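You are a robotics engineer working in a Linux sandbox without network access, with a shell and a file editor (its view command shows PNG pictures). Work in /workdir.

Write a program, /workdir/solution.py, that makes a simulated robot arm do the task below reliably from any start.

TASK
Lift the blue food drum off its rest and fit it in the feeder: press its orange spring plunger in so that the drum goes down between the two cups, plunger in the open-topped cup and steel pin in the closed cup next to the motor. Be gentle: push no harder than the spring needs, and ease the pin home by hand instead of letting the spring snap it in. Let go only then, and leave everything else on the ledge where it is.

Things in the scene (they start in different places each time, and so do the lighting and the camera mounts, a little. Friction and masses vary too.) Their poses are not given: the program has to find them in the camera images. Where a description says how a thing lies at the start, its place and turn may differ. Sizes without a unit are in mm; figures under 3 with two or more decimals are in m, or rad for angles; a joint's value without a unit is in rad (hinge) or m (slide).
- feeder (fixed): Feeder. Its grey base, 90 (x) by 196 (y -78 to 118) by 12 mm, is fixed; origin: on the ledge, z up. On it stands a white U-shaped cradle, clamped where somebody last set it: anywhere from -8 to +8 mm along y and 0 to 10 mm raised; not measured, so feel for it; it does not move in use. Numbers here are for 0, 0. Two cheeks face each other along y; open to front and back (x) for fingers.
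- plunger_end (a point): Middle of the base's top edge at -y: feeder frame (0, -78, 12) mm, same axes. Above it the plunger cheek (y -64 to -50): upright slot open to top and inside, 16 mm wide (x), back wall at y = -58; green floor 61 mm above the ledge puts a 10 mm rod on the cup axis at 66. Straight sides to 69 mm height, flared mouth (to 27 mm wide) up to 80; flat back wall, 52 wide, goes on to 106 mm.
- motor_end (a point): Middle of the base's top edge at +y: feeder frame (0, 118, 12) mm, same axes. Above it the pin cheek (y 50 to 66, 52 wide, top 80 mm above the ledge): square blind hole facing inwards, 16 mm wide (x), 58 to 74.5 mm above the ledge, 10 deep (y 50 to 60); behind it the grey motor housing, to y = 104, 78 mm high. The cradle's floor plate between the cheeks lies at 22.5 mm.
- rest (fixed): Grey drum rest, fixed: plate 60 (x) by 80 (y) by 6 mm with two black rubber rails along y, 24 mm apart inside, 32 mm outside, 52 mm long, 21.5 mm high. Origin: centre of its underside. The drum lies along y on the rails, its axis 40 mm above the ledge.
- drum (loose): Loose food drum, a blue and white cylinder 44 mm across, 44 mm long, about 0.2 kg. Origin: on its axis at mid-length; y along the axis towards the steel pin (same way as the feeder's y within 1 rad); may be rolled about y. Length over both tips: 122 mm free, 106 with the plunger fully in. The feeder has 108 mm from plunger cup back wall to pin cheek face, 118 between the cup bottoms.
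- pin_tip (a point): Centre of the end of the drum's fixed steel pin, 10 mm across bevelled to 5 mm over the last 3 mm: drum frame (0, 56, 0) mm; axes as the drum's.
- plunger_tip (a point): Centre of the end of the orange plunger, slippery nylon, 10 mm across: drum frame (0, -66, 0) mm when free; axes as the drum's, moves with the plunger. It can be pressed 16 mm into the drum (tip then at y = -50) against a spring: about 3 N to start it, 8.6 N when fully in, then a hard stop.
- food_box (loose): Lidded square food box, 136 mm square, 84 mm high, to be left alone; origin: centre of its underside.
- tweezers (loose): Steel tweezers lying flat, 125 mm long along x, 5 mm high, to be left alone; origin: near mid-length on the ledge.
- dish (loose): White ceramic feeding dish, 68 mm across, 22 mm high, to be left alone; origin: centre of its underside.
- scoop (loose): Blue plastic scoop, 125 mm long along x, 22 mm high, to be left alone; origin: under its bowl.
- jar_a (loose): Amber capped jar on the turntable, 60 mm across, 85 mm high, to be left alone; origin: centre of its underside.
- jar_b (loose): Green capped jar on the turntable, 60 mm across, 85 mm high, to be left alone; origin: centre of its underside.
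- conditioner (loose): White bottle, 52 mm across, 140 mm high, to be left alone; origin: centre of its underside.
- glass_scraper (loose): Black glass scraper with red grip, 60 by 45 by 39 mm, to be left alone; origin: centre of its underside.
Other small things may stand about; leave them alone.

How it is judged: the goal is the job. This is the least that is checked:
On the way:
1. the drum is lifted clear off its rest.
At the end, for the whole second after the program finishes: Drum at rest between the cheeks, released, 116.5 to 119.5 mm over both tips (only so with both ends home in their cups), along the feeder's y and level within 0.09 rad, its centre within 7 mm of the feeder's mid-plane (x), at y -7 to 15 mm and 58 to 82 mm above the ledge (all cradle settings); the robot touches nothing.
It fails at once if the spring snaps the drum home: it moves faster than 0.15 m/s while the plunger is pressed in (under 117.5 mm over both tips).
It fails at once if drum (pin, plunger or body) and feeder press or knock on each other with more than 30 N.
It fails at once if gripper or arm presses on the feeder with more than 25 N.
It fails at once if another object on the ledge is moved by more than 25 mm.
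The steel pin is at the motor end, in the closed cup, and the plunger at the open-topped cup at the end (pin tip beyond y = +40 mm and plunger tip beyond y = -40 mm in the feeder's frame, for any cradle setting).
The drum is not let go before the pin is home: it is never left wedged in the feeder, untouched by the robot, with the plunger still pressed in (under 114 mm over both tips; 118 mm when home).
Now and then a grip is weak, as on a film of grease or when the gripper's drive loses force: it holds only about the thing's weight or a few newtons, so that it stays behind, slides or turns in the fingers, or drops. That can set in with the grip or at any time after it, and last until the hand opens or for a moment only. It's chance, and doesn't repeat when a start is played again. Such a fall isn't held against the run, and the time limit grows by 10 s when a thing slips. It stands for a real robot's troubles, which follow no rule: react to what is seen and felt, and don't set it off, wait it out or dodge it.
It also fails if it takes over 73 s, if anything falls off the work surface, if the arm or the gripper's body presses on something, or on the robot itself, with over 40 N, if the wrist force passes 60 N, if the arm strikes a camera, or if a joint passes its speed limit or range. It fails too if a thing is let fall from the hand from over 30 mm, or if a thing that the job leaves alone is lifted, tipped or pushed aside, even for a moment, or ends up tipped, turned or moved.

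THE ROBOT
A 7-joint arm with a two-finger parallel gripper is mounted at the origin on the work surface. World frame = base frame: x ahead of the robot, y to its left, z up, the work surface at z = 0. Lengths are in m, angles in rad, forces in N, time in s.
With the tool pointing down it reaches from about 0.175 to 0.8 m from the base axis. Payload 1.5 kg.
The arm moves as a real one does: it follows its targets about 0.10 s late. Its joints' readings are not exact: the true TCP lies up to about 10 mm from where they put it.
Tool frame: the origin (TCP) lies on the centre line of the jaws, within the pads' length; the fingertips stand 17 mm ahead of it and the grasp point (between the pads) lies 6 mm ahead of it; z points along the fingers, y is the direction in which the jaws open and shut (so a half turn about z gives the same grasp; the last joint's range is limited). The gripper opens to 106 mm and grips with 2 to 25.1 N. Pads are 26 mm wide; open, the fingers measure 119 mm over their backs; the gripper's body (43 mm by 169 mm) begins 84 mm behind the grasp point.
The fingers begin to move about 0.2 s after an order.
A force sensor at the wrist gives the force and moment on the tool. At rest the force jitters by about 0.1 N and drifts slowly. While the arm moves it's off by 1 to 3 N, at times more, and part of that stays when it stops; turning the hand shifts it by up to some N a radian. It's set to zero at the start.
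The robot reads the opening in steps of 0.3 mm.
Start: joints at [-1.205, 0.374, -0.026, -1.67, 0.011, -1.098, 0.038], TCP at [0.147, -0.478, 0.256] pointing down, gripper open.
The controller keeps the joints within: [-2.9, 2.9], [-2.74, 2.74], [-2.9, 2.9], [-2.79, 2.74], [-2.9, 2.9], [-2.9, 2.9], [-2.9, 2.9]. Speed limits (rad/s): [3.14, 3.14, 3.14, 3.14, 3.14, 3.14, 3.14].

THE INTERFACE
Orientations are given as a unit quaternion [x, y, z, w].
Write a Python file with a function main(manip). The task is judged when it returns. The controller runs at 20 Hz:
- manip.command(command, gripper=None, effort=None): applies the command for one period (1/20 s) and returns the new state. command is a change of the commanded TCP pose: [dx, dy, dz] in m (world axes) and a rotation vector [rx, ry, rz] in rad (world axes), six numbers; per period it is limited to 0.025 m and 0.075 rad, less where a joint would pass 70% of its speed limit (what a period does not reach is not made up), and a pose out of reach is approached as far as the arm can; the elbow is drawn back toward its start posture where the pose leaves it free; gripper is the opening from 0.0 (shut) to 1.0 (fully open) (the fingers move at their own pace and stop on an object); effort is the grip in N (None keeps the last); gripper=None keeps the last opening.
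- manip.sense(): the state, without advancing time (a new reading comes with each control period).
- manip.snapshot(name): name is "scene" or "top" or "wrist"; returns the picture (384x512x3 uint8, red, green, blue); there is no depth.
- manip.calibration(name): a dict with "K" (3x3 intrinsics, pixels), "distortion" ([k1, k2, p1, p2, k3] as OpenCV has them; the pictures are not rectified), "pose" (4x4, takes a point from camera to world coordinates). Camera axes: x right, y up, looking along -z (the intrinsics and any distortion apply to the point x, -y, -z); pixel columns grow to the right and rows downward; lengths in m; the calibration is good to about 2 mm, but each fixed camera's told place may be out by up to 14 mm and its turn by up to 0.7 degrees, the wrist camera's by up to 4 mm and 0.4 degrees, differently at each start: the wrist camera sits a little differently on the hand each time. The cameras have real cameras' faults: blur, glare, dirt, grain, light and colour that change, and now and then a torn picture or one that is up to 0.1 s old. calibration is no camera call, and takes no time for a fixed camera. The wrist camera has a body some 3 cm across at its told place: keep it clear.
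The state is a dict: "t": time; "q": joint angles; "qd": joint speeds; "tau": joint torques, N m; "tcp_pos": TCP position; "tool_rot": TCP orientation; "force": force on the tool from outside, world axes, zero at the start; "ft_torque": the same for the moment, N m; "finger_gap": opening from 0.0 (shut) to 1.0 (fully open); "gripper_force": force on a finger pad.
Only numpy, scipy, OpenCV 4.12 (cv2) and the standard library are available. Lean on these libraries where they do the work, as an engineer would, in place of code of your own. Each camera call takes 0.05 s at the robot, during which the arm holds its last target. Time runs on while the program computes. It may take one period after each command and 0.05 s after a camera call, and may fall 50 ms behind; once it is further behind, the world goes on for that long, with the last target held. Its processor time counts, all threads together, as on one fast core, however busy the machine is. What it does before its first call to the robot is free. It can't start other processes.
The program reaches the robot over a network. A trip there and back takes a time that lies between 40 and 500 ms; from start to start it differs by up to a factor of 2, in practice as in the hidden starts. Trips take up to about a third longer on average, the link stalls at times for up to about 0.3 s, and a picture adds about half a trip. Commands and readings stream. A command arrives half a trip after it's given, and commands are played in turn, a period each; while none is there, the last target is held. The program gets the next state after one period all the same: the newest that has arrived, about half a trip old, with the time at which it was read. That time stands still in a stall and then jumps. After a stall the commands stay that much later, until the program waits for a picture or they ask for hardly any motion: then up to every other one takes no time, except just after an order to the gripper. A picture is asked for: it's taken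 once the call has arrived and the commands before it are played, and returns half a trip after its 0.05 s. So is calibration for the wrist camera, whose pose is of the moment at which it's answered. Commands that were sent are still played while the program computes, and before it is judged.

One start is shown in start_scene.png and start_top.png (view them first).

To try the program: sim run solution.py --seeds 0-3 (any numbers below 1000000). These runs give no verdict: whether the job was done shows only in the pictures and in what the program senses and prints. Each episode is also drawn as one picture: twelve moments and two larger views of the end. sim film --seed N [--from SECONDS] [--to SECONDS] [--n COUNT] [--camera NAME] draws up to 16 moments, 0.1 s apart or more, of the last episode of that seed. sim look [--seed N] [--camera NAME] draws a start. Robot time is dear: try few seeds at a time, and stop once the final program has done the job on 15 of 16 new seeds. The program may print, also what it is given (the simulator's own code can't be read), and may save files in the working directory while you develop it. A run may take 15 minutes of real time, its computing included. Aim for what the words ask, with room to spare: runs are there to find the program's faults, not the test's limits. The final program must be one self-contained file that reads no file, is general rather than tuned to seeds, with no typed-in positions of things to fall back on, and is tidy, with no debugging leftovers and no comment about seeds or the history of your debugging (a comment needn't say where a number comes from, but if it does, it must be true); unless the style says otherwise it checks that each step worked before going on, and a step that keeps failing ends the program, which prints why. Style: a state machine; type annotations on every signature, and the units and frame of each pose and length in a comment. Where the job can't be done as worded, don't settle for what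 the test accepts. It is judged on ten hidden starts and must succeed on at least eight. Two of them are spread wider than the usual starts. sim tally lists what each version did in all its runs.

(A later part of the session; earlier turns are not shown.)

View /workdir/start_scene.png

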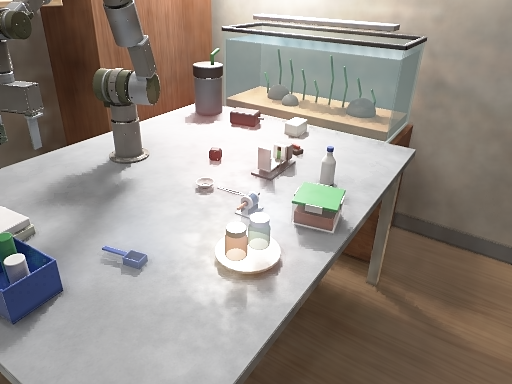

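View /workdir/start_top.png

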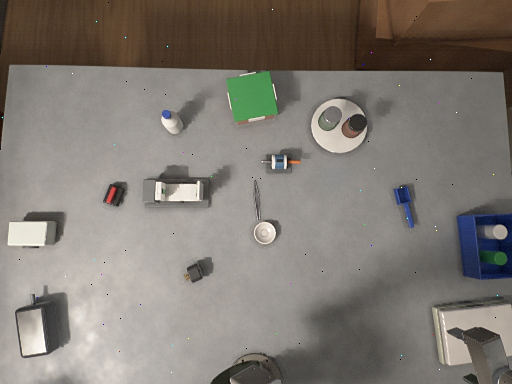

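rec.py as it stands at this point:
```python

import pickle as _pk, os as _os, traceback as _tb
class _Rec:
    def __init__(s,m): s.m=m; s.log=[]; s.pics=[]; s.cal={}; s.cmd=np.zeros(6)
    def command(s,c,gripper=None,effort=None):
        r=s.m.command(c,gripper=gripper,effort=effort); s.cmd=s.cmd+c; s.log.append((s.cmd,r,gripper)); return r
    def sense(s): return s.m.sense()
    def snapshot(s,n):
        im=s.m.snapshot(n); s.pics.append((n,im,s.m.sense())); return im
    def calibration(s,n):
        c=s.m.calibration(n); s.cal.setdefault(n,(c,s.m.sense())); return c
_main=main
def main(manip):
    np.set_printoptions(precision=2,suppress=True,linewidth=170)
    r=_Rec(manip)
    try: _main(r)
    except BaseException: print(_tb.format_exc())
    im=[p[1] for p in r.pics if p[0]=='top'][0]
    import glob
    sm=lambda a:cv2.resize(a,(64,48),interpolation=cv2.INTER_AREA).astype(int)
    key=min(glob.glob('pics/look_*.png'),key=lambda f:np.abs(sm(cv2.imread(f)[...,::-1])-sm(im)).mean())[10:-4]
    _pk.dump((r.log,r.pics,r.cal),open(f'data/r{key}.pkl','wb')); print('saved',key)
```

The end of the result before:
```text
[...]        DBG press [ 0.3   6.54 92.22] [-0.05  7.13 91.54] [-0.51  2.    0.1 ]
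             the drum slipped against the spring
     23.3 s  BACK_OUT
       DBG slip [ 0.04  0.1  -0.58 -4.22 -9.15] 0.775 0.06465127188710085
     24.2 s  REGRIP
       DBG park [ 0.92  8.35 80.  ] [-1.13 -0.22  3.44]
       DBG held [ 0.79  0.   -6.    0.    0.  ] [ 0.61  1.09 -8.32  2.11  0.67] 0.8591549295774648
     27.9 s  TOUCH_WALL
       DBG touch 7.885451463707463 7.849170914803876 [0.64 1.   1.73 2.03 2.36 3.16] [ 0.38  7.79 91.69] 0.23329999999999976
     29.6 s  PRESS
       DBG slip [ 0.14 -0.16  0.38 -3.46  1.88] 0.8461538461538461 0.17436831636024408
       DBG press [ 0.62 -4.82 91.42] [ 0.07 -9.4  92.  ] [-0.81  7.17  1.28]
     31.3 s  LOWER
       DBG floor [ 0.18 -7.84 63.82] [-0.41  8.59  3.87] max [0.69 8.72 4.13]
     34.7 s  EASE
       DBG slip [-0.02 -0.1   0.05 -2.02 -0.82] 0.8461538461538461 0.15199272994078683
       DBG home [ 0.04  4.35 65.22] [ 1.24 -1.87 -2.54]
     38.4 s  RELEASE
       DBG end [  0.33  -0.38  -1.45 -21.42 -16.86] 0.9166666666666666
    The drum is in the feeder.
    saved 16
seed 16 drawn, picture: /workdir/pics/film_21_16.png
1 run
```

```bash
cd /workdir; sim film --seed 14 --from 24.5 --to 29 --n 12 --camera wrist; sed -i "s/    import glob/    key=str(int(np.sum(im))%100000)/; /sm=lambda/d; /key=min(glob/d" rec.py; cat solution.py rec.py > dev.py; sim run dev.py --seeds 100-105 | grep -vE "^ +[0-9.]+ s  (SURVEY|FIND_C|GRASP|LIFT|CARRY|PRESS|LOWER|EASE)|DBG (wide|first)|drawn" | cut -c1-150
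```

```text
picture: /workdir/pics/part_2_14.png
seed 100: ran (36.82 s, 1.88 s of it while the program computed)
  peaks (forces smoothed over 0.04 s; joint_speed as a share of its limit): {'wrist_N': 9.37, 'joint_speed': 0.43}
  printed:
       DBG cradle [ 522.32  229.96    4.2  -337.84   -0.74] 0.78125
     10.2 s  FIND_DRUM
       DBG drum [ 523.66 -266.97   36.41  269.3    -0.42] 0.9615384615384616
       DBG held [ 0.   -0.43 -5.54  0.    0.  ] [ 0.39 -0.64 -4.   -0.04 -0.31] 0.8507462686567164
       DBG slip [ 0.23  0.05 -0.08 -4.06 -3.55] 0.9104477611940298 0.3620120572639962
       DBG slip [ 0.06  0.34  0.18 -2.69 31.11] 0.8333333333333334 1.5817166132056855
     23.5 s  TOUCH_WALL
       DBG touch 8.976168490866401 8.921187746835603 [0.77 0.68 0.88 1.89 2.02 2.88] [-0.12  8.87 92.36] 0.26670000000000227
       DBG slip [-0.05 -0.18  0.41  0.21 11.42] 0.8367346938775511 0.963924401342581
       DBG press [-0.25 -5.28 92.49] [-0.02 -9.4  92.  ] [ 0.22  7.72 -1.48]
       DBG floor [ 0.28 -7.38 65.72] [-0.19  8.43  4.33] max [0.33 8.7  4.81]
       DBG slip [ 0.12 -0.26 -0.14 -4.29 -9.64] 0.8 0.22005851956515698
       DBG home [ 0.24  4.24 66.74] [-0.41 -0.96  2.44]
     33.9 s  RELEASE
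       DBG end [-0.5  -0.85  1.39  7.87 -4.66] 0.9166666666666666
    The drum is in the feeder.
    saved 21369
seed 101: ran (30.91 s, 0.84 s of it while the program computed)
  peaks (forces smoothed over 0.04 s; joint_speed as a share of its limit): {'wrist_N': 8.97, 'joint_speed': 0.32}
  printed:
       DBG cradle [497.62 -61.91  10.29  53.53  -0.81] 0.90625
      7.2 s  FIND_DRUM
       DBG drum [512.25 196.8   37.88 234.65  -0.32] 0.9743589743589743
       DBG held [ 0.   -0.63 -6.25  0.    0.  ] [-0.1   0.12 -5.48 -1.63 -0.27] 0.8382352941176471
       DBG slip [-0.04  0.19 -0.22  3.19 -6.45] 0.8823529411764706 0.8464942740648098
       DBG slip [ 0.18  0.44  0.14  1.75 28.75] 0.835820895522388 1.4765986179749433
     17.9 s  TOUCH_WALL
       DBG touch 9.129006045068985 9.09675359862833 [0.36 0.67 1.26 1.97 2.75 3.11] [-0.44  8.93 91.78] 0.225
       DBG slip [-0.13 -0.53  1.07  2.51  2.68] 0.7755102040816326 0.2558221351529255
       DBG press [-0.08 -6.04 91.94] [-0.06 -9.4  92.  ] [-1.38  8.17  0.25]
       DBG floor [ 0.13 -7.66 62.59] [-0.38  8.38  3.53] max [0.62 8.68 3.9 ]
       DBG slip [ 0.   -0.57  0.99  2.86 -2.36] 0.78 0.22936253991576905
       DBG home [ 0.26  4.3  63.96] [ 1.13 -0.8  -2.12]
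     28.0 s  RELEASE
       DBG end [  0.38  -1.1   -0.79  -5.44 -16.9 ] 0.8333333333333334
    The drum is in the feeder.
    saved 45481
seed 102: ran (38.52 s, 0.78 s of it while the program computed)
  peaks (forces smoothed over 0.04 s; joint_speed as a share of its limit): {'wrist_N': 11.81, 'joint_speed': 0.39}
  printed:
       DBG cradle [ 491.97  231.65    3.9  -155.31   -0.82] 0.9230769230769231
      9.4 s  FIND_DRUM
       DBG drum [ 643.19 -107.87   33.35  249.41   -0.33] 0.9615384615384616
       DBG held [ 0.   -0.36 -5.8   0.    0.  ] [ 0.62  0.25 -5.54  0.9  -0.12] 0.8676470588235294
       DBG slip [ 0.15 -0.14 -1.17  2.39  3.45] 0.8714285714285714 2.8818489681631263
       DBG slip [ 0.28 -0.57 -0.15 -6.63 16.71] 0.8714285714285714 3.7716467857915745
       DBG slip [ 0.17 -0.62 -0.03 -4.61 17.75] 0.8571428571428571 3.8213845667341957
             the drum slipped or was picked up aslant
     21.3 s  REGRIP
       DBG park [-0.01  8.97 77.21] [-0.96  3.32  3.84]
       DBG held [ 0.87  0.   -6.    0.    0.  ] [ 1.01  2.7  -7.71 -3.31  0.41] 0.8939393939393939
     25.6 s  TOUCH_WALL
       DBG touch 9.085971891064698 9.059376576896746 [0.33 0.33 1.52 2.11 2.51 3.16] [-0.19  8.99 92.46] 0.2291500000000001
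       DBG slip [-0.09 -0.51  0.77 -0.08 -1.2 ] 0.875 0.24461742648418294
       DBG press [-0.21 -5.01 92.53] [-0.05 -9.4  92.  ] [-0.18  7.28 -0.91]
       DBG floor [ 0.06 -7.38 65.04] [-0.14  7.75  3.91] max [0.61 8.27 4.51]
       DBG slip [ 0.17 -0.33  0.28 -4.98 -8.7 ] 0.875 0.28584902737463835
       DBG home [-0.09  4.31 66.23] [-0.96 -1.69  2.54]
     35.6 s  RELEASE
       DBG end [-0.8  -0.95  1.14  7.13 -5.73] 0.9333333333333333
    The drum is in the feeder.
    saved 50003
seed 103: ran (33.76 s, 1.97 s of it while the program computed)
  peaks (forces smoothed over 0.04 s; joint_speed as a share of its limit): {'wrist_N': 9.5, 'joint_speed': 0.3}
  printed:
       DBG cradle [ 551.9  -309.4     3.82  235.46   -0.49] 0.6923076923076923
      7.9 s  FIND_DRUM
       DBG drum [ 611.55  146.29   37.16 -196.2    -0.41] 0.9102564102564102
       DBG held [ 0.    0.14 -6.75  0.    0.  ] [-1.66  2.06 -6.78  3.46 -0.33] 0.7727272727272727
       DBG slip [ 0.06  0.11 -0.17 -0.97 -7.76] 0.8636363636363636 0.7865184261314084
       DBG slip [ 0.06 -0.38  0.39  1.48  3.79] 0.7575757575757576 1.1851793440614813
     20.4 s  TOUCH_WALL
       DBG touch 8.715883111916677 8.667838575308203 [0.66 0.97 1.58 2.13 2.81 3.52] [ 0.22  8.6  91.35] 0.2666500000000006
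       DBG slip [-0.01 -0.6   0.79 -0.65 -9.98] 0.8541666666666666 0.4564820237449112
       DBG press [ 0.33 -5.99 91.13] [-0.01 -9.4  92.  ] [-0.47  8.27  1.39]
       DBG floor [ 0.09 -8.11 61.16] [-0.66  9.11  3.89] max [0.1  9.36 4.11]
       DBG slip [  0.01  -0.64   0.61  -2.34 -12.9 ] 0.8333333333333334 0.27985165768853904
       DBG home [-0.18  4.38 62.44] [ 0.28 -1.37 -2.27]
     30.8 s  RELEASE
       DBG end [ -0.    -1.2   -1.78 -12.19 -20.12] 0.8833333333333333
    The drum is in the feeder.
    saved 30679
seed 104: ran (34.34 s, 1.02 s of it while the program computed)
  peaks (forces smoothed over 0.04 s; joint_speed as a share of its limit): {'wrist_N': 9.06, 'joint_speed': 0.39}
  printed:
       DBG cradle [ 547.66  193.02    2.07 -278.03   -0.95] 0.8333333333333334
      8.3 s  FIND_DRUM
       DBG drum [ 413.66 -194.54   38.25 -150.97   -0.19] 0.9615384615384616
       DBG held [ 0.   -0.09 -5.94  0.    0.  ] [ 1.15  1.03 -5.97  0.52 -0.32] 0.8208955223880597
       DBG slip [ 0.23 -0.05  0.2   0.08 -4.68] 0.8939393939393939 0.6562674493408167
       DBG slip [ 0.22  0.03  0.46 -2.11 15.64] 0.8939393939393939 0.5722526420157692
     20.6 s  TOUCH_WALL
       DBG touch 9.28235004318574 9.261577273438148 [0.88 1.28 1.77 2.16 3.  ] [-0.24  9.23 92.04] 0.2666499999999993
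       DBG slip [ 0.09 -0.6   0.87 -4.47 -1.55] 0.8541666666666666 0.21288446535731964
       DBG press [-0.25 -5.25 92.13] [ 0.04 -9.4  92.  ] [ 0.06  7.58 -1.28]
       DBG floor [ 0.05 -7.38 64.27] [-0.42  8.18  3.41] max [0.38 8.73 3.92]
       DBG slip [  0.01  -0.58   0.6   -6.47 -10.93] 0.8125 0.2801658173420378
       DBG home [-0.02  4.3  64.98] [-0.85 -1.38  1.5 ]
     31.3 s  RELEASE
       DBG end [ -0.29  -1.1   -0.23  -8.5  -18.19] 0.95
    The drum is in the feeder.
    saved 74846
seed 105: ran (36.8 s, 1.88 s of it while the program computed)
  peaks (forces smoothed over 0.04 s; joint_speed as a share of its limit): {'wrist_N': 8.93, 'joint_speed': 0.33}
  printed:
       DBG cradle [609.47 218.9    3.88  -7.85  -0.88] 0.8974358974358975
      9.6 s  FIND_DRUM
       DBG drum [ 483.09 -236.4    38.09   95.95   -0.53] 0.9230769230769231
       DBG held [ 0.   -0.04 -6.56  0.    0.  ] [-3.13  0.71 -6.4  -2.05 -0.31] 0.8676470588235294
       DBG slip [-0.04  0.22 -0.09  0.77  6.62] 0.9117647058823529 0.6775018114770859
       DBG slip [-0.09  0.47  0.34 -1.39 33.44] 0.9253731343283582 1.5742556318988221
     22.6 s  TOUCH_WALL
       DBG touch 9.0760485246258 9.03828455638529 [0.73 1.37 1.38 1.87 2.22 3.12] [-0.19  8.93 92.04] 0.2875000000000004
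       DBG slip [ 0.11 -0.88  1.51 -1.03  4.1 ] 0.88 0.5558600587779665
       DBG press [-0.25 -4.99 91.96] [ 0.05 -9.4  92.  ] [-0.1   7.39 -0.33]
       DBG floor [ 0.11 -7.48 63.21] [-0.57  8.18  3.39] max [0.33 8.58 3.8 ]
       DBG slip [ -0.13  -1.05   1.28  -0.42 -12.14] 0.88 0.4646071426308822
       DBG home [-0.11  4.32 64.14] [-1.32 -1.3   1.35]
     33.8 s  RELEASE
       DBG end [ -0.27  -1.7    0.38  -4.93 -14.86] 0.9
    The drum is in the feeder.
    saved 90257
6 run
```

View /workdir/pics/part_2_14.png

```bash
cd /workdir; sim tally | tail -4; python3 - <<'E'
import pickle,numpy as np
np.set_printoptions(precision=2,suppress=True,linewidth=150)
log,_,_=pickle.load(open('data/r30679.pkl','rb'))
for c,s,g in log[::2]:
  if 25.3<s['t']<31: print(round(s['t'],2),s['tcp_pos']*1e3,s['force'],s['ft_torque']*10)
E
grep -n "" solution.py | sed -n '/class Job/,$p' | grep -v DBG | cut -d: -f2-
```

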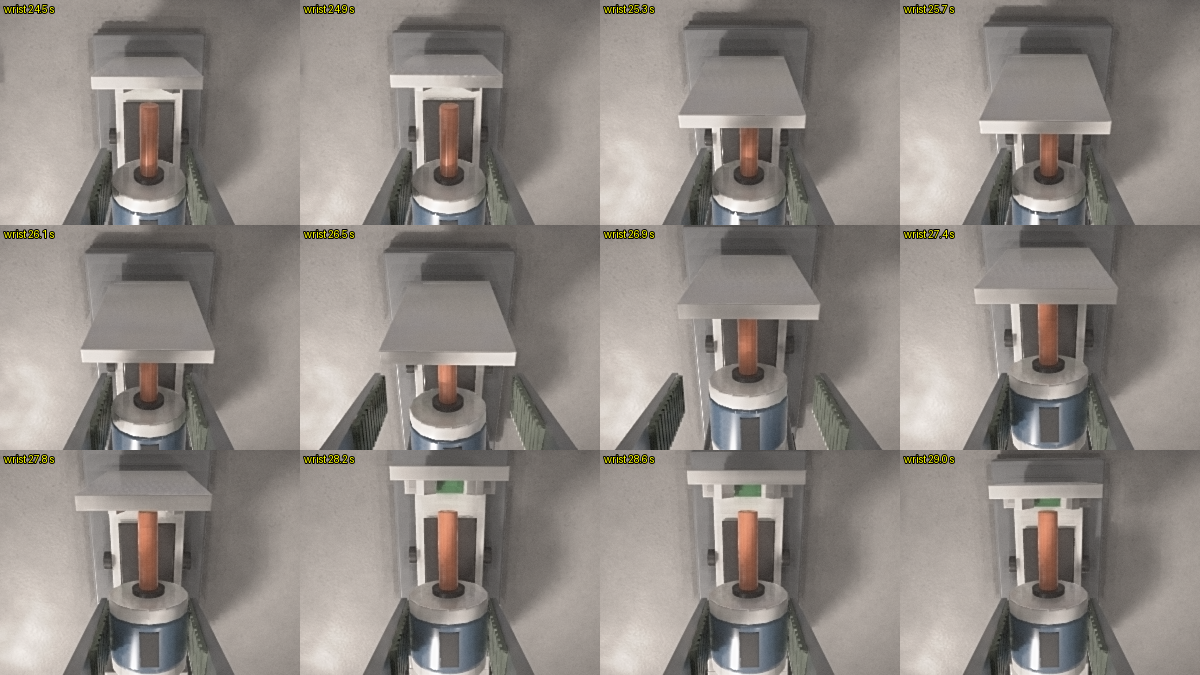

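```text
version 13, dev.py: 1 runs, on seeds 14; peak wrist force 9 N, highest fall 0 mm, largest shift of a thing to be left alone 0 mm
version 14, dev.py: 1 runs, on seeds 16; peak wrist force 9 N, highest fall 0 mm, largest shift of a thing to be left alone 0 mm
version 15, dev.py: 6 runs, on seeds 100-105; peak wrist force 12 N, highest fall 0 mm, largest shift of a thing to be left alone 0 mm
The program as it stands hasn't run.
25.4 [ 555.27 -317.99   78.6 ] [-2.05  8.43 -0.05] [14.7   3.61  0.06]
25.5 [ 555.24 -317.92   77.97] [-2.04  8.06  0.24] [14.65  3.72  0.06]
25.6 [ 555.26 -317.98   77.64] [-2.14  8.34  0.49] [14.69  3.74  0.08]
25.7 [ 555.26 -317.94   77.24] [-2.35  8.15 -0.09] [14.79  3.83  0.  ]
25.8 [ 555.27 -317.93   76.84] [-2.18  8.19  0.44] [14.68  3.9   0.02]
25.85 [ 555.28 -317.92   76.64] [-2.32  8.36  0.37] [14.69  3.8   0.13]
26.0 [ 555.3  -317.87   76.06] [-2.45  8.56  0.13] [14.76  3.97  0.01]
26.09 [ 555.32 -317.87   75.78] [-2.46  8.33  0.04] [14.53  3.94 -0.02]
26.2 [ 555.34 -317.84   75.36] [-2.36  8.45  0.34] [14.66  3.96  0.  ]
26.3 [ 555.36 -317.79   74.95] [-2.26  8.56  0.12] [14.74  4.06 -0.06]
26.39 [ 555.39 -317.77   74.59] [-2.25  8.38  0.13] [14.62  4.   -0.11]
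26.5 [ 555.42 -317.74   74.16] [-2.19  8.44  0.15] [14.44  4.    0.04]
26.6 [ 555.44 -317.71   73.76] [-2.24  8.27  0.18] [14.49  3.92  0.11]
26.7 [ 555.47 -317.7    73.37] [-2.13  8.5   0.09] [14.58  3.94 -0.  ]
26.8 [ 555.5  -317.68   72.98] [-2.54  8.2  -0.09] [14.55  4.   -0.03]
26.9 [ 555.52 -317.67   72.58] [-2.21  8.15  0.  ] [14.57  3.99  0.12]
26.99 [ 555.56 -317.72   72.31] [-2.48  8.15  0.6 ] [14.43  4.14 -0.06]
27.1 [ 555.63 -317.93   72.15] [-2.54  8.39  0.81] [14.25  4.08 -0.13]
27.19 [ 555.68 -318.06   72.  ] [-2.55  8.49  1.55] [14.15  4.3  -0.03]
27.3 [ 555.75 -318.23   71.83] [-2.58  8.35  2.24] [14.    4.44 -0.17]
27.4 [ 555.8  -318.34   71.67] [-2.75  8.27  2.77] [13.79  4.42 -0.16]
27.5 [ 555.81 -318.35   71.52] [-2.93  8.5   3.33] [13.86  4.68 -0.16]
27.6 [ 555.8  -318.34   71.55] [-2.78  8.48  2.89] [13.75  4.43 -0.13]
27.7 [ 555.66 -317.94   71.95] [-2.68  8.13  1.62] [13.99  4.18 -0.16]
27.79 [ 555.49 -317.32   71.95] [-2.35  8.01  1.61] [13.68  3.96 -0.02]
27.9 [ 555.28 -316.52   72.  ] [-1.97  7.65  1.4 ] [13.04  3.61 -0.03]
27.99 [ 555.15 -316.01   72.01] [-2.18  7.66  1.28] [12.78  3.51  0.01]
28.09 [ 555.01 -315.42   72.02] [-1.88  7.13  1.06] [12.43  3.5   0.1 ]
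28.2 [ 554.86 -314.8    72.03] [-1.95  6.82  1.03] [12.11  3.45  0.14]
28.3 [ 554.72 -314.21   72.04] [-1.84  6.66  0.57] [11.84  3.36  0.04]
28.4 [ 554.58 -313.63   72.06] [-1.77  6.5   0.88] [11.39  3.22 -0.02]
28.5 [ 554.44 -313.05   72.07] [-1.56  6.53  0.71] [11.07  3.13  0.07]
28.6 [ 554.3  -312.47   72.08] [-1.62  5.94  0.53] [10.71  3.2   0.15]
28.69 [ 554.18 -311.94   72.09] [-1.64  5.88  0.48] [10.32  3.    0.06]
28.79 [ 554.04 -311.36   72.11] [-1.5   5.58  0.46] [10.05  2.89  0.15]
28.89 [ 553.9  -310.78   72.12] [-1.56  5.2   0.07] [9.59 2.94 0.16]
28.99 [ 553.77 -310.2    72.13] [-1.51  5.19  0.11] [ 9.44  2.76 -0.07]
29.1 [ 553.62 -309.57   72.14] [-1.41  5.   -0.18] [9.05 2.78 0.03]
29.2 [ 553.49 -308.99   72.16] [-1.45  4.8   0.23] [8.67 2.83 0.01]
29.3 [ 553.34 -308.4    72.18] [-1.49  4.69 -0.18] [8.47 2.79 0.02]
29.4 [ 553.21 -307.82   72.19] [-1.51  4.36 -0.29] [ 8.2   2.85 -0.08]
29.5 [ 553.03 -307.12   72.22] [-1.46  4.29 -0.24] [ 7.8   2.41 -0.03]
29.6 [ 552.87 -306.43   72.35] [-1.21  3.7  -1.39] [ 6.81  2.26 -0.17]
29.7 [ 552.82 -306.42   72.43] [-0.96  3.56 -1.79] [6.51 1.72 0.02]
29.8 [ 552.8  -306.41   72.49] [-0.89  3.29 -2.02] [6.06 1.15 0.02]
29.9 [ 552.78 -306.37   72.56] [-0.67  2.52 -2.55] [4.92 1.03 0.11]
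29.99 [ 552.76 -306.34   72.61] [-0.41  1.91 -2.88] [4.11 0.54 0.03]
30.1 [ 552.73 -306.31   72.69] [-0.16  1.46 -3.3 ] [ 2.82 -0.13  0.09]
30.2 [ 552.69 -306.28   72.8 ] [ 0.07  1.1  -3.7 ] [ 1.9  -0.36  0.02]
30.3 [ 552.66 -306.27   72.88] [ 0.16  0.16 -3.88] [ 0.43 -0.66 -0.1 ]
30.4 [ 552.64 -306.24   72.94] [ 0.31 -0.49 -3.74] [-0.72 -1.11 -0.  ]
30.48 [ 552.63 -306.22   72.99] [ 0.49 -0.68 -3.94] [-1.63 -1.11  0.01]
30.6 [ 552.61 -306.19   72.99] [ 0.54 -1.44 -4.02] [-2.73 -1.63  0.06]
30.88 [ 552.57 -306.13   73.04] [ 1.31 -2.71 -4.3 ] [-5.24 -2.87 -0.21]
30.98 [ 552.55 -306.11   73.05] [ 1.59 -3.14 -4.5 ] [-6.13 -3.43 -0.11]
class Job:
    """The state machine. Each state is the method of its name, which returns the next state."""

    def __init__(self, manip: Any) -> None:
        self.arm = Arm(manip)
        self.cradle_guesses: list[Array] = []  # poses, world
        self.drum_guesses: list[Array] = []  # poses, world
        self.cradle: Array | None = None  # pose, world
        self.drum: Array | None = None  # pose where it lies, world
        self.seat: Array | None = None  # pose the drum had on its rest, world
        self.held = np.r_[GRASP_POINT, 0, 0]  # pose of the drum, hand frame
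        self.in_sight = True  # whether the last look at the held drum found it
        self.tare = np.zeros(3)  # N, world axes: the force read with the drum held free
        self.trouble = "none"

    def run(self) -> None:
        state, entries = State.SURVEY, Counter()
        while state is not State.DONE:
            entries[state] += 1
            if entries[state] > MAX_ENTRIES:
                raise GiveUp(f"{state.name} was tried {MAX_ENTRIES} times; last trouble: {self.trouble}")
            print(f"{self.arm.state['t']:5.1f} s  {state.name}")
            state = getattr(self, state.name.lower())()

    def retry(self, state: State, trouble: str) -> State:
        """Report a step that did not work, and go on in `state`."""
        self.trouble = trouble
        print(f"         {trouble}")
        return state

    # What is known of the held drum.

    def hand_for(self, drum: Array) -> Array:
        """The pose of the hand that puts the held drum at the pose `drum` (both world)."""
        hand = drum - np.r_[0, 0, 0, self.held[YAW:]]
        hand[:3] -= turn_of(hand) @ self.held[:3]
        return hand

    def in_cradle(self, y: float, z: float) -> Array:
        """The pose (world) along the cradle at `y`, `z` (m, cradle frame) in its mid-plane."""
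        return np.r_[place(self.cradle, [0, y, z]), self.cradle[YAW], 0]

    def centre(self, hand: Array | None = None) -> Array:
        """Centre of the held drum (m, cradle frame) for a pose of the hand, or the one last read."""
        return local(self.cradle, place(self.arm.pose() if hand is None else hand, self.held[:3]))

    def load(self, count: int = 3) -> Array:
        """Force of the feeder on the held drum (N, cradle axes) over the last `count` readings."""
        return (self.arm.force(count) - self.tare) @ turn_of(self.cradle)

    def slide(self, axis: int, distance: float, speed: float, guard: Guard = never) -> bool:
        """Glide `distance` (m) along an axis of the cradle. False if the guard stops it."""
        return self.arm.glide(turn_of(self.cradle)[:, axis] * distance, speed, guard)

    def sink(self, height: float, speed: float, guard: Guard) -> bool:
        """Lower the pressed drum to `height` (m, cradle frame). False if the guard stops it.

        The arm gives under the spring, so x and y are steered by the readings, by up to 3 mm."""
        start, trim = self.arm.goal, np.zeros(2)
        depth = max(self.centre(start)[Z] - height, 0.0)
        for down in np.linspace(0, depth, int(depth / speed / PERIOD) + 2)[1:]:
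            error = [0.0, PRESSED_Y] - self.centre()[:2]
            trim = np.clip(trim + error * PERIOD / (2.5 * self.arm.lag()), -0.003, 0.003)
            self.arm.step(start + np.r_[turn_of(self.cradle) @ np.r_[trim, -down], 0, 0])
            if guard():
                return False
        return True

    def grip_failing(self) -> bool:
        """Whether the fingers have lost their force or are no longer at the drum's full width."""
        return self.arm.state["gripper_force"] < 0.5 * GRIP or abs(self.arm.gap() - DRUM_DIAMETER) > 0.002

    def spring_lost(self) -> bool:
        """Whether the hand bears clearly less than the spring should give at its place."""
        squeeze = TOUCH_Y - self.centre()[Y]
        return squeeze > 0.002 and self.load()[Y] < SPRING_START + SPRING_RATE * squeeze - 2.3

    def can_park(self) -> bool:
        """Whether the drum is still held well enough to be laid on the cradle."""
        return self.in_sight and abs(self.held[PITCH]) < 0.3 and self.arm.gap() > DRUM_DIAMETER - 0.003

    def between_cheeks(self) -> bool:
        """Whether the pin is at its cheek's face or in its hole, so that the spring stays pressed."""
        _, y, z = self.centre()
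        return z < (CHEEK_Z if y < FACE_Y else HOLE_Z)

    def has_slipped(self, model: Model) -> bool:
        """Look at the held drum. If two pictures show it moved, `held` follows it."""
        outline = model(local(self.held, self.arm.mount[:3, 3]))
        marks = np.array([[0, -BAND_END, DRUM_DIAMETER / 2], outline.points[0]])  # m, drum frame
        slides = self.held[:3] + np.outer(np.arange(-15, 29) * MM, [0, 1, 0])
        for _ in range(2):
            view = self.arm.hand_view()
            guess = np.r_[search(view, outline, slides, self.held[[YAW]], MM)[0][0, :3], self.held[YAW:]]
            seen, share = fit([view], model, guess, [0.002, 0.002, 0.0015, 0.01, 0.06])
            shift = np.abs(view.project(place(seen, marks)) - view.project(place(self.held, marks)))[:, 1].max()
            self.in_sight = share > GOOD_FIT
            if self.in_sight and shift < SLIP_PIXELS:
                self.held[X] = (self.held[X] + seen[X]) / 2  # the jaws fix x: each look refines it
                return False
        if self.in_sight:
            self.held = seen
        return True

    def measure_grip(self, expected: Array) -> bool:
        """Set `held` from a picture of a fresh grip, `expected` (hand frame). False if it's not firm."""
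        for _ in range(2):
            seen, share = fit([self.arm.hand_view()], drum_outline, expected, [0.004, 0.003, 0.0015, 0.01, 0.002])
            if share > GOOD_FIT:
                self.held = seen
                return not self.grip_failing()
        return False

    # The states of the job.

    def survey(self) -> State:
        """Find drum and cradle roughly with the top camera."""
        top = self.arm.top_view()
        self.drum_guesses = spot_drums(top)
        if not self.drum_guesses:
            return self.retry(State.SURVEY, "the top camera shows no drum")
        self.cradle_guesses = spot_cradles(top, self.drum_guesses[0][YAW])
        self.arm.step(self.arm.goal, gripper=OPENING / FULL_OPENING)
        return State.FIND_CRADLE

    def find_cradle(self) -> State:
        """Measure the cradle's pose, its setting included, from three wrist views."""
        if not self.cradle_guesses:
            return self.retry(State.SURVEY, "no place is left where the feeder may be")
        self.cradle = self.cradle_guesses.pop(0)
        spread = [0.01, 0.01, 0.01, 0.1, 0.002]
        for _ in range(2):
            wide = self.arm.view_from(self.in_cradle(0.0, 0.21))
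            guess, _ = search_near(wide, cradle_outline, self.cradle, 0.044)
            pose, share = fit([wide], cradle_outline, guess, spread)
            if share > GOOD_FIT:
                break
        else:
            return self.retry(State.FIND_CRADLE, "the wrist camera shows no feeder there")
        self.cradle = at_height(pose, np.clip(pose[Z], -0.005, 0.015))
        views = [wide] + [self.arm.view_from(self.in_cradle(y, VIEW_HEIGHT)) for y in (0.09, 0.022)]
        pose, share = fit(views, cradle_outline, self.cradle, spread)
        self.cradle = at_height(pose, pose[Z])
        self.arm.move(at_height(self.arm.goal, TRAVEL_HEIGHT))
        if share < GOOD_FIT:
            self.cradle_guesses.insert(0, self.cradle)
            return self.retry(State.FIND_CRADLE, "the views of the feeder disagree")
        return State.FIND_DRUM

    def find_drum(self) -> State:
        """Measure the drum's pose from two wrist views."""
        if not self.drum_guesses:
            return self.retry(State.SEARCH, "no place is left where the drum may be")
        guess = at_height(self.drum_guesses.pop(0), REST_HEIGHT)
        on_rest = self.seat is None
        spread = [0.01, 0.01, 0.008, 0.1, 0.002] if on_rest else [0.01, 0.01, 0.015, 0.1, 0.1]
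        first = self.arm.view_from(at_height(np.r_[place(guess, [0, -0.03, 0]), guess[YAW:]], TRAVEL_HEIGHT))
        fits = [fit([first], drum_outline, search_near(first, drum_outline, at_height(guess, z), 0.044)[0], spread)
                for z in ((REST_HEIGHT,) if on_rest else LYING_HEIGHTS)]
        pose, share = max(fits, key=lambda item: item[1])
        if share > GOOD_FIT:
            second = self.arm.view_from(at_height(np.r_[place(pose, [0, 0.035, 0]), pose[YAW:]], VIEW_HEIGHT))
            pose, share = fit([first, second], drum_outline, pose, spread)
        if share < GOOD_FIT:
            self.arm.move(at_height(self.arm.goal, TRAVEL_HEIGHT))
            return self.retry(State.FIND_DRUM, "the wrist camera shows no drum at rest there")
        self.drum = pose if abs(pose[PITCH]) > 0.08 else at_height(pose, pose[Z])
        if on_rest:
            self.seat = self.drum
        return State.GRASP

    def grasp(self) -> State:
        """Grip the drum by its sides, and see where it sits in the hand."""
        arm = self.arm
        self.held = np.r_[self.held[X], GRASP_POINT[1:], 0, 0]
        target = self.hand_for(self.drum)
        tare = arm.force()
        arm.move(target + [0, 0, 0.055, 0, 0])
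        clear = arm.move(target, 0.08, lambda: np.linalg.norm(arm.force() - tare) > 8)
        if clear:
            arm.close()
            if self.measure_grip(np.r_[self.held[X], local(arm.pose(), self.drum[:3])[1:], 0, 0]):
                return State.LIFT
        return self.start_over(self.drum, "no firm grip on the drum" if clear else "the fingers met something")

    def start_over(self, drum: Array, trouble: str) -> State:
        """Let go of the drum, which lies at about the pose `drum` (world), to measure it anew."""
        self.arm.open()
        self.arm.move(at_height(self.arm.goal, TRAVEL_HEIGHT))
        self.drum_guesses = [drum]
        return self.retry(State.FIND_DRUM, trouble)

    def lift(self) -> State:
        """Raise the drum a little, and see that it came along."""
        down = self.arm.goal
        self.arm.move(down + [0, 0, 0.018, 0, 0], 0.06)
        if not self.has_slipped(drum_outline) and not self.grip_failing():
            self.arm.trust_reading()
            return State.CARRY
        if self.arm.gap() > DRUM_DIAMETER - 0.001:
            tare = self.arm.force()
            self.arm.move(down, 0.02, lambda: (self.arm.force() - tare)[Z] > 4)
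        return self.start_over(self.drum, "the drum slipped as it was lifted")

    def carry(self) -> State:
        """Bring the drum over the cradle, and down to face the back wall."""
        arm = self.arm
        above = at_height(self.hand_for(self.in_cradle(START_Y, PRESS_Z)), TRAVEL_HEIGHT)
        if not (arm.move(at_height(arm.goal, TRAVEL_HEIGHT), guard=self.grip_failing)
                and arm.move(above, guard=self.grip_failing)):
            return self.retry(State.PUT_BACK, "the grip gave way on the way to the feeder")
        slipped = self.has_slipped(drum_outline)
        if not self.can_park():
            return self.retry(State.PUT_BACK, "the drum swung round on the way to the feeder")
        arm.trust_reading()
        self.tare = arm.force()
        if not arm.move(self.hand_for(self.in_cradle(START_Y, PRESS_Z)), 0.09, lambda: self.load()[Z] > 6):
            return self.retry(State.PUT_BACK, "the drum met something above the feeder")
        if slipped or self.drum[PITCH]:
            return self.retry(State.REGRIP, "the drum slipped or was picked up aslant")
        arm.settle()
        return State.TOUCH_WALL

    def touch_wall(self) -> State:
        """Feel for the back wall with the plunger, and correct the cradle's pose along y."""
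        self.tare = self.arm.force(5)
        self.arm.trust_reading()
        self.arm.move(self.hand_for(self.in_cradle(START_Y, PRESS_Z)))
        first = len(self.arm.readings)
        if self.slide(Y, -0.018, 0.008, lambda: self.load()[Y] > 2.2 or self.grip_failing()) or self.grip_failing():
            return self.retry(State.BACK_OUT, "the plunger did not find the back wall")
        readings = self.arm.readings[first - 3:]
        way = turn_of(self.cradle)[:, Y]
        pushes = np.array([(reading["force"] - self.tare) @ way for reading in readings])
        onset = min(np.flatnonzero(pushes < 1.8).max(initial=0) + 1, len(readings) - 1)
        before, touch = (self.centre(np.r_[reading["tcp_pos"], self.arm.goal[YAW:]])[Y]
                         for reading in readings[onset - 1:onset + 1])
        if before - touch > MM:
            self.slide(Y, START_Y - self.centre(self.arm.goal)[Y], 0.02)
            self.arm.settle()
            return self.retry(State.TOUCH_WALL, "the moment of touch was lost in a stall of the link")
        self.cradle[:3] += way * (touch - TOUCH_Y)
        return State.PRESS

    def press(self) -> State:
        """Press the plunger in until the pin clears its cheek, short of the hard stop."""
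        wedged = self.between_cheeks()
        distance = min(PRESSED_Y - 0.002 - self.centre(self.arm.goal)[Y], 0.0)
        self.slide(Y, distance, 0.015, lambda: not wedged and (self.spring_lost() or self.grip_failing()))
        slipped = self.has_slipped(fitted_drum_outline)
        for _ in range(4):
            short = self.centre()[Y] - PRESSED_Y
            if slipped or self.spring_lost() or self.grip_failing():
                return self.retry(State.TAKE_STOCK if wedged else State.BACK_OUT, "the drum slipped against the spring")
            if short < 0.0005 or self.load()[Y] > 10:
                return State.LOWER
            self.slide(Y, -1.25 * short, 0.015)
            if short < 0.003:  # what is left is made up before the pin comes down to its cheek
                return State.LOWER
            self.arm.settle()
        return self.retry(State.BACK_OUT, "the plunger would not go in")

    def lower(self) -> State:
        """Lower the pressed drum until the plunger is felt on the floor of its cup."""
        def stopped(limit: float) -> Guard:
            return lambda: self.load()[Z] > limit or self.spring_lost() or self.grip_failing()

        first = len(self.arm.readings)
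        creep = min(0.004, 0.0012 / self.arm.lag())
        if self.sink(FLOOR_Z + 0.002, 0.014, stopped(5.0)):
            rub = np.clip(self.load(10)[Z], 0.0, 2.5)
            self.sink(FLOOR_Z - 0.010, creep, stopped(rub + 1.5))
        if self.spring_lost() or self.grip_failing():
            return self.retry(State.TAKE_STOCK, "the hand lost the spring on the way down")
        height = self.centre()[Z]
        if abs(height - FLOOR_Z) > 0.006:
            return self.retry(State.BACK_OUT, f"no cup floor: the drum stopped {(height - FLOOR_Z) / MM:.0f} mm off")
        self.slide(Z, height + 0.001 - self.centre(self.arm.goal)[Z], 0.02)
        return State.EASE

    def ease(self) -> State:
        """Let the spring out by hand until the pin's cup takes its force."""
        def unloaded() -> bool:
            return self.load()[Y] < 1.5

        way = np.r_[[0.0, HOME_Y + MM] - self.centre(self.arm.goal)[:2], 0.0]
        if self.arm.glide(turn_of(self.cradle) @ way, min(0.008, 0.003 / self.arm.lag()), unloaded):
            self.arm.hold(self.arm.lag(), until=unloaded)
        if not unloaded():
            self.slide(Y, 0.004, 0.002, unloaded)
        slipped = self.has_slipped(fitted_drum_outline)
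        short = HOME_Y - self.centre()[Y]
        if short < 0.002 and self.load()[Y] < 2.5:
            return State.RELEASE
        return self.retry(State.TAKE_STOCK if slipped else State.BACK_OUT,
                          f"the pin stopped {short / MM:.1f} mm short of home")

    def release(self) -> State:
        """Let go, withdraw, and see that the drum lies in its cups."""
        home = self.in_cradle(HOME_Y, FLOOR_Z)
        self.arm.open()
        above = self.arm.goal + [0, 0, 0.07, 0, 0]
        for _ in range(3):
            view = self.arm.view_from(above)
            seen, share = fit([view], fitted_drum_outline, home, [0.003, 0.003, 0.002, 0.03, 0.02])
            if share > GOOD_FIT and np.linalg.norm(seen[:2] - home[:2]) < 0.005:
                return State.DONE
        raise GiveUp("the drum was felt home and let go, but the wrist camera does not show it there")

    # The states that recover from trouble.

    def take_stock(self) -> State:
        """After a slip in the feeder, see where the drum is and go on from there, without letting go."""
        self.has_slipped(fitted_drum_outline)
        if not self.between_cheeks():
            return State.BACK_OUT
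        return State.PRESS if self.centre()[Y] < FACE_Y else State.EASE

    def back_out(self) -> State:
        """Take the drum out the way it went in, letting the spring out slowly."""
        if self.between_cheeks():
            self.slide(Y, min(PRESSED_Y - 0.004 - self.centre(self.arm.goal)[Y], 0.0), 0.012,
                       lambda: self.load()[Y] > 10)
            self.arm.settle()
            if self.spring_lost():
                raise GiveUp(f"the grip is too weak to free the drum, so it is kept in hand; {self.trouble}")
        if not self.slide(Z, PRESS_Z - self.centre(self.arm.goal)[Z], 0.015, lambda: self.load()[Z] < -8):
            raise GiveUp(f"the drum is stuck in the feeder, so it is kept in hand; {self.trouble}")
        self.slide(Y, START_Y - self.centre(self.arm.goal)[Y], 0.025)
        self.has_slipped(fitted_drum_outline)
        return State.REGRIP if self.can_park() else State.PUT_BACK

    def regrip(self) -> State:
        """Lay the drum, spring relaxed, on the cradle, where its slope is known; take it afresh."""
        arm = self.arm
        parked = self.in_cradle(PARK_Y, PARK_Z) + [0, 0, 0, 0, PARK_PITCH]
        arm.move(self.hand_for(parked + [0, 0, 0.006, 0, 0]), 0.04, lambda: self.load()[Z] > 4)
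        self.slide(Z, -0.010, 0.008, lambda: self.load()[Z] > 3)
        arm.open()
        self.held = np.r_[self.held[X], GRASP_POINT[1:], 0, 0]
        arm.move(self.hand_for(parked))
        arm.close()
        if not self.grip_failing():
            arm.move(self.hand_for(self.in_cradle(START_Y + 0.003, PRESS_Z)), 0.04)
            if self.measure_grip(self.held):
                return State.TOUCH_WALL
            self.has_slipped(fitted_drum_outline)
            if self.can_park():
                return self.retry(State.REGRIP, "the fresh grip slipped")
        return self.start_over(parked, "no firm grip on the drum in the cradle")

    def put_back(self) -> State:
        """Lay the drum back on its rest for a fresh grip."""
        arm = self.arm

        def dropped() -> bool:
            return arm.gap() < DRUM_DIAMETER / 2

        self.held[YAW:] = 0
        seat = self.hand_for(self.seat)
        route = (at_height(arm.goal, TRAVEL_HEIGHT), at_height(seat, TRAVEL_HEIGHT), seat + [0, 0, 0.02, 0, 0])
        if not all(not dropped() and arm.move(pose, 0.25, dropped) for pose in route):
            return self.retry(State.SEARCH, "the drum fell")
        arm.settle()
        tare = arm.force()
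        arm.glide(np.array([0, 0, -0.024]), 0.015, lambda: (arm.force() - tare)[Z] > 3)
        return self.start_over(self.seat, "the drum is back on its rest")

    def search(self) -> State:
        """Draw the arm out of the top camera's way, and look for the drum until it lies still."""
        arm = self.arm
        arm.open()
        arm.move(at_height(arm.goal, TRAVEL_HEIGHT))
        side = np.copysign(1.0, arm.goal[Y])
        for bearing in (side, -side):  # rad, about the base
            yaw = arm.goal[YAW] + bearing - np.arctan2(arm.goal[Y], arm.goal[X])
            arm.move(np.array([0.38 * np.cos(bearing), 0.38 * np.sin(bearing), 0.22, yaw, 0.0]))
            earlier = []
            for _ in range(6):
                self.drum_guesses = spot_drums(arm.top_view())
                if earlier and self.drum_guesses and np.linalg.norm((earlier[0] - self.drum_guesses[0])[:2]) < 0.008:
                    return State.FIND_DRUM
                earlier = self.drum_guesses
        raise GiveUp("the top camera shows no drum lying still within reach")


def main(manip: Any) -> None:
    try:
        Job(manip).run()
        print("The drum is in the feeder.")
    except GiveUp as reason:
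        print(f"Stopped: {reason}.")
```

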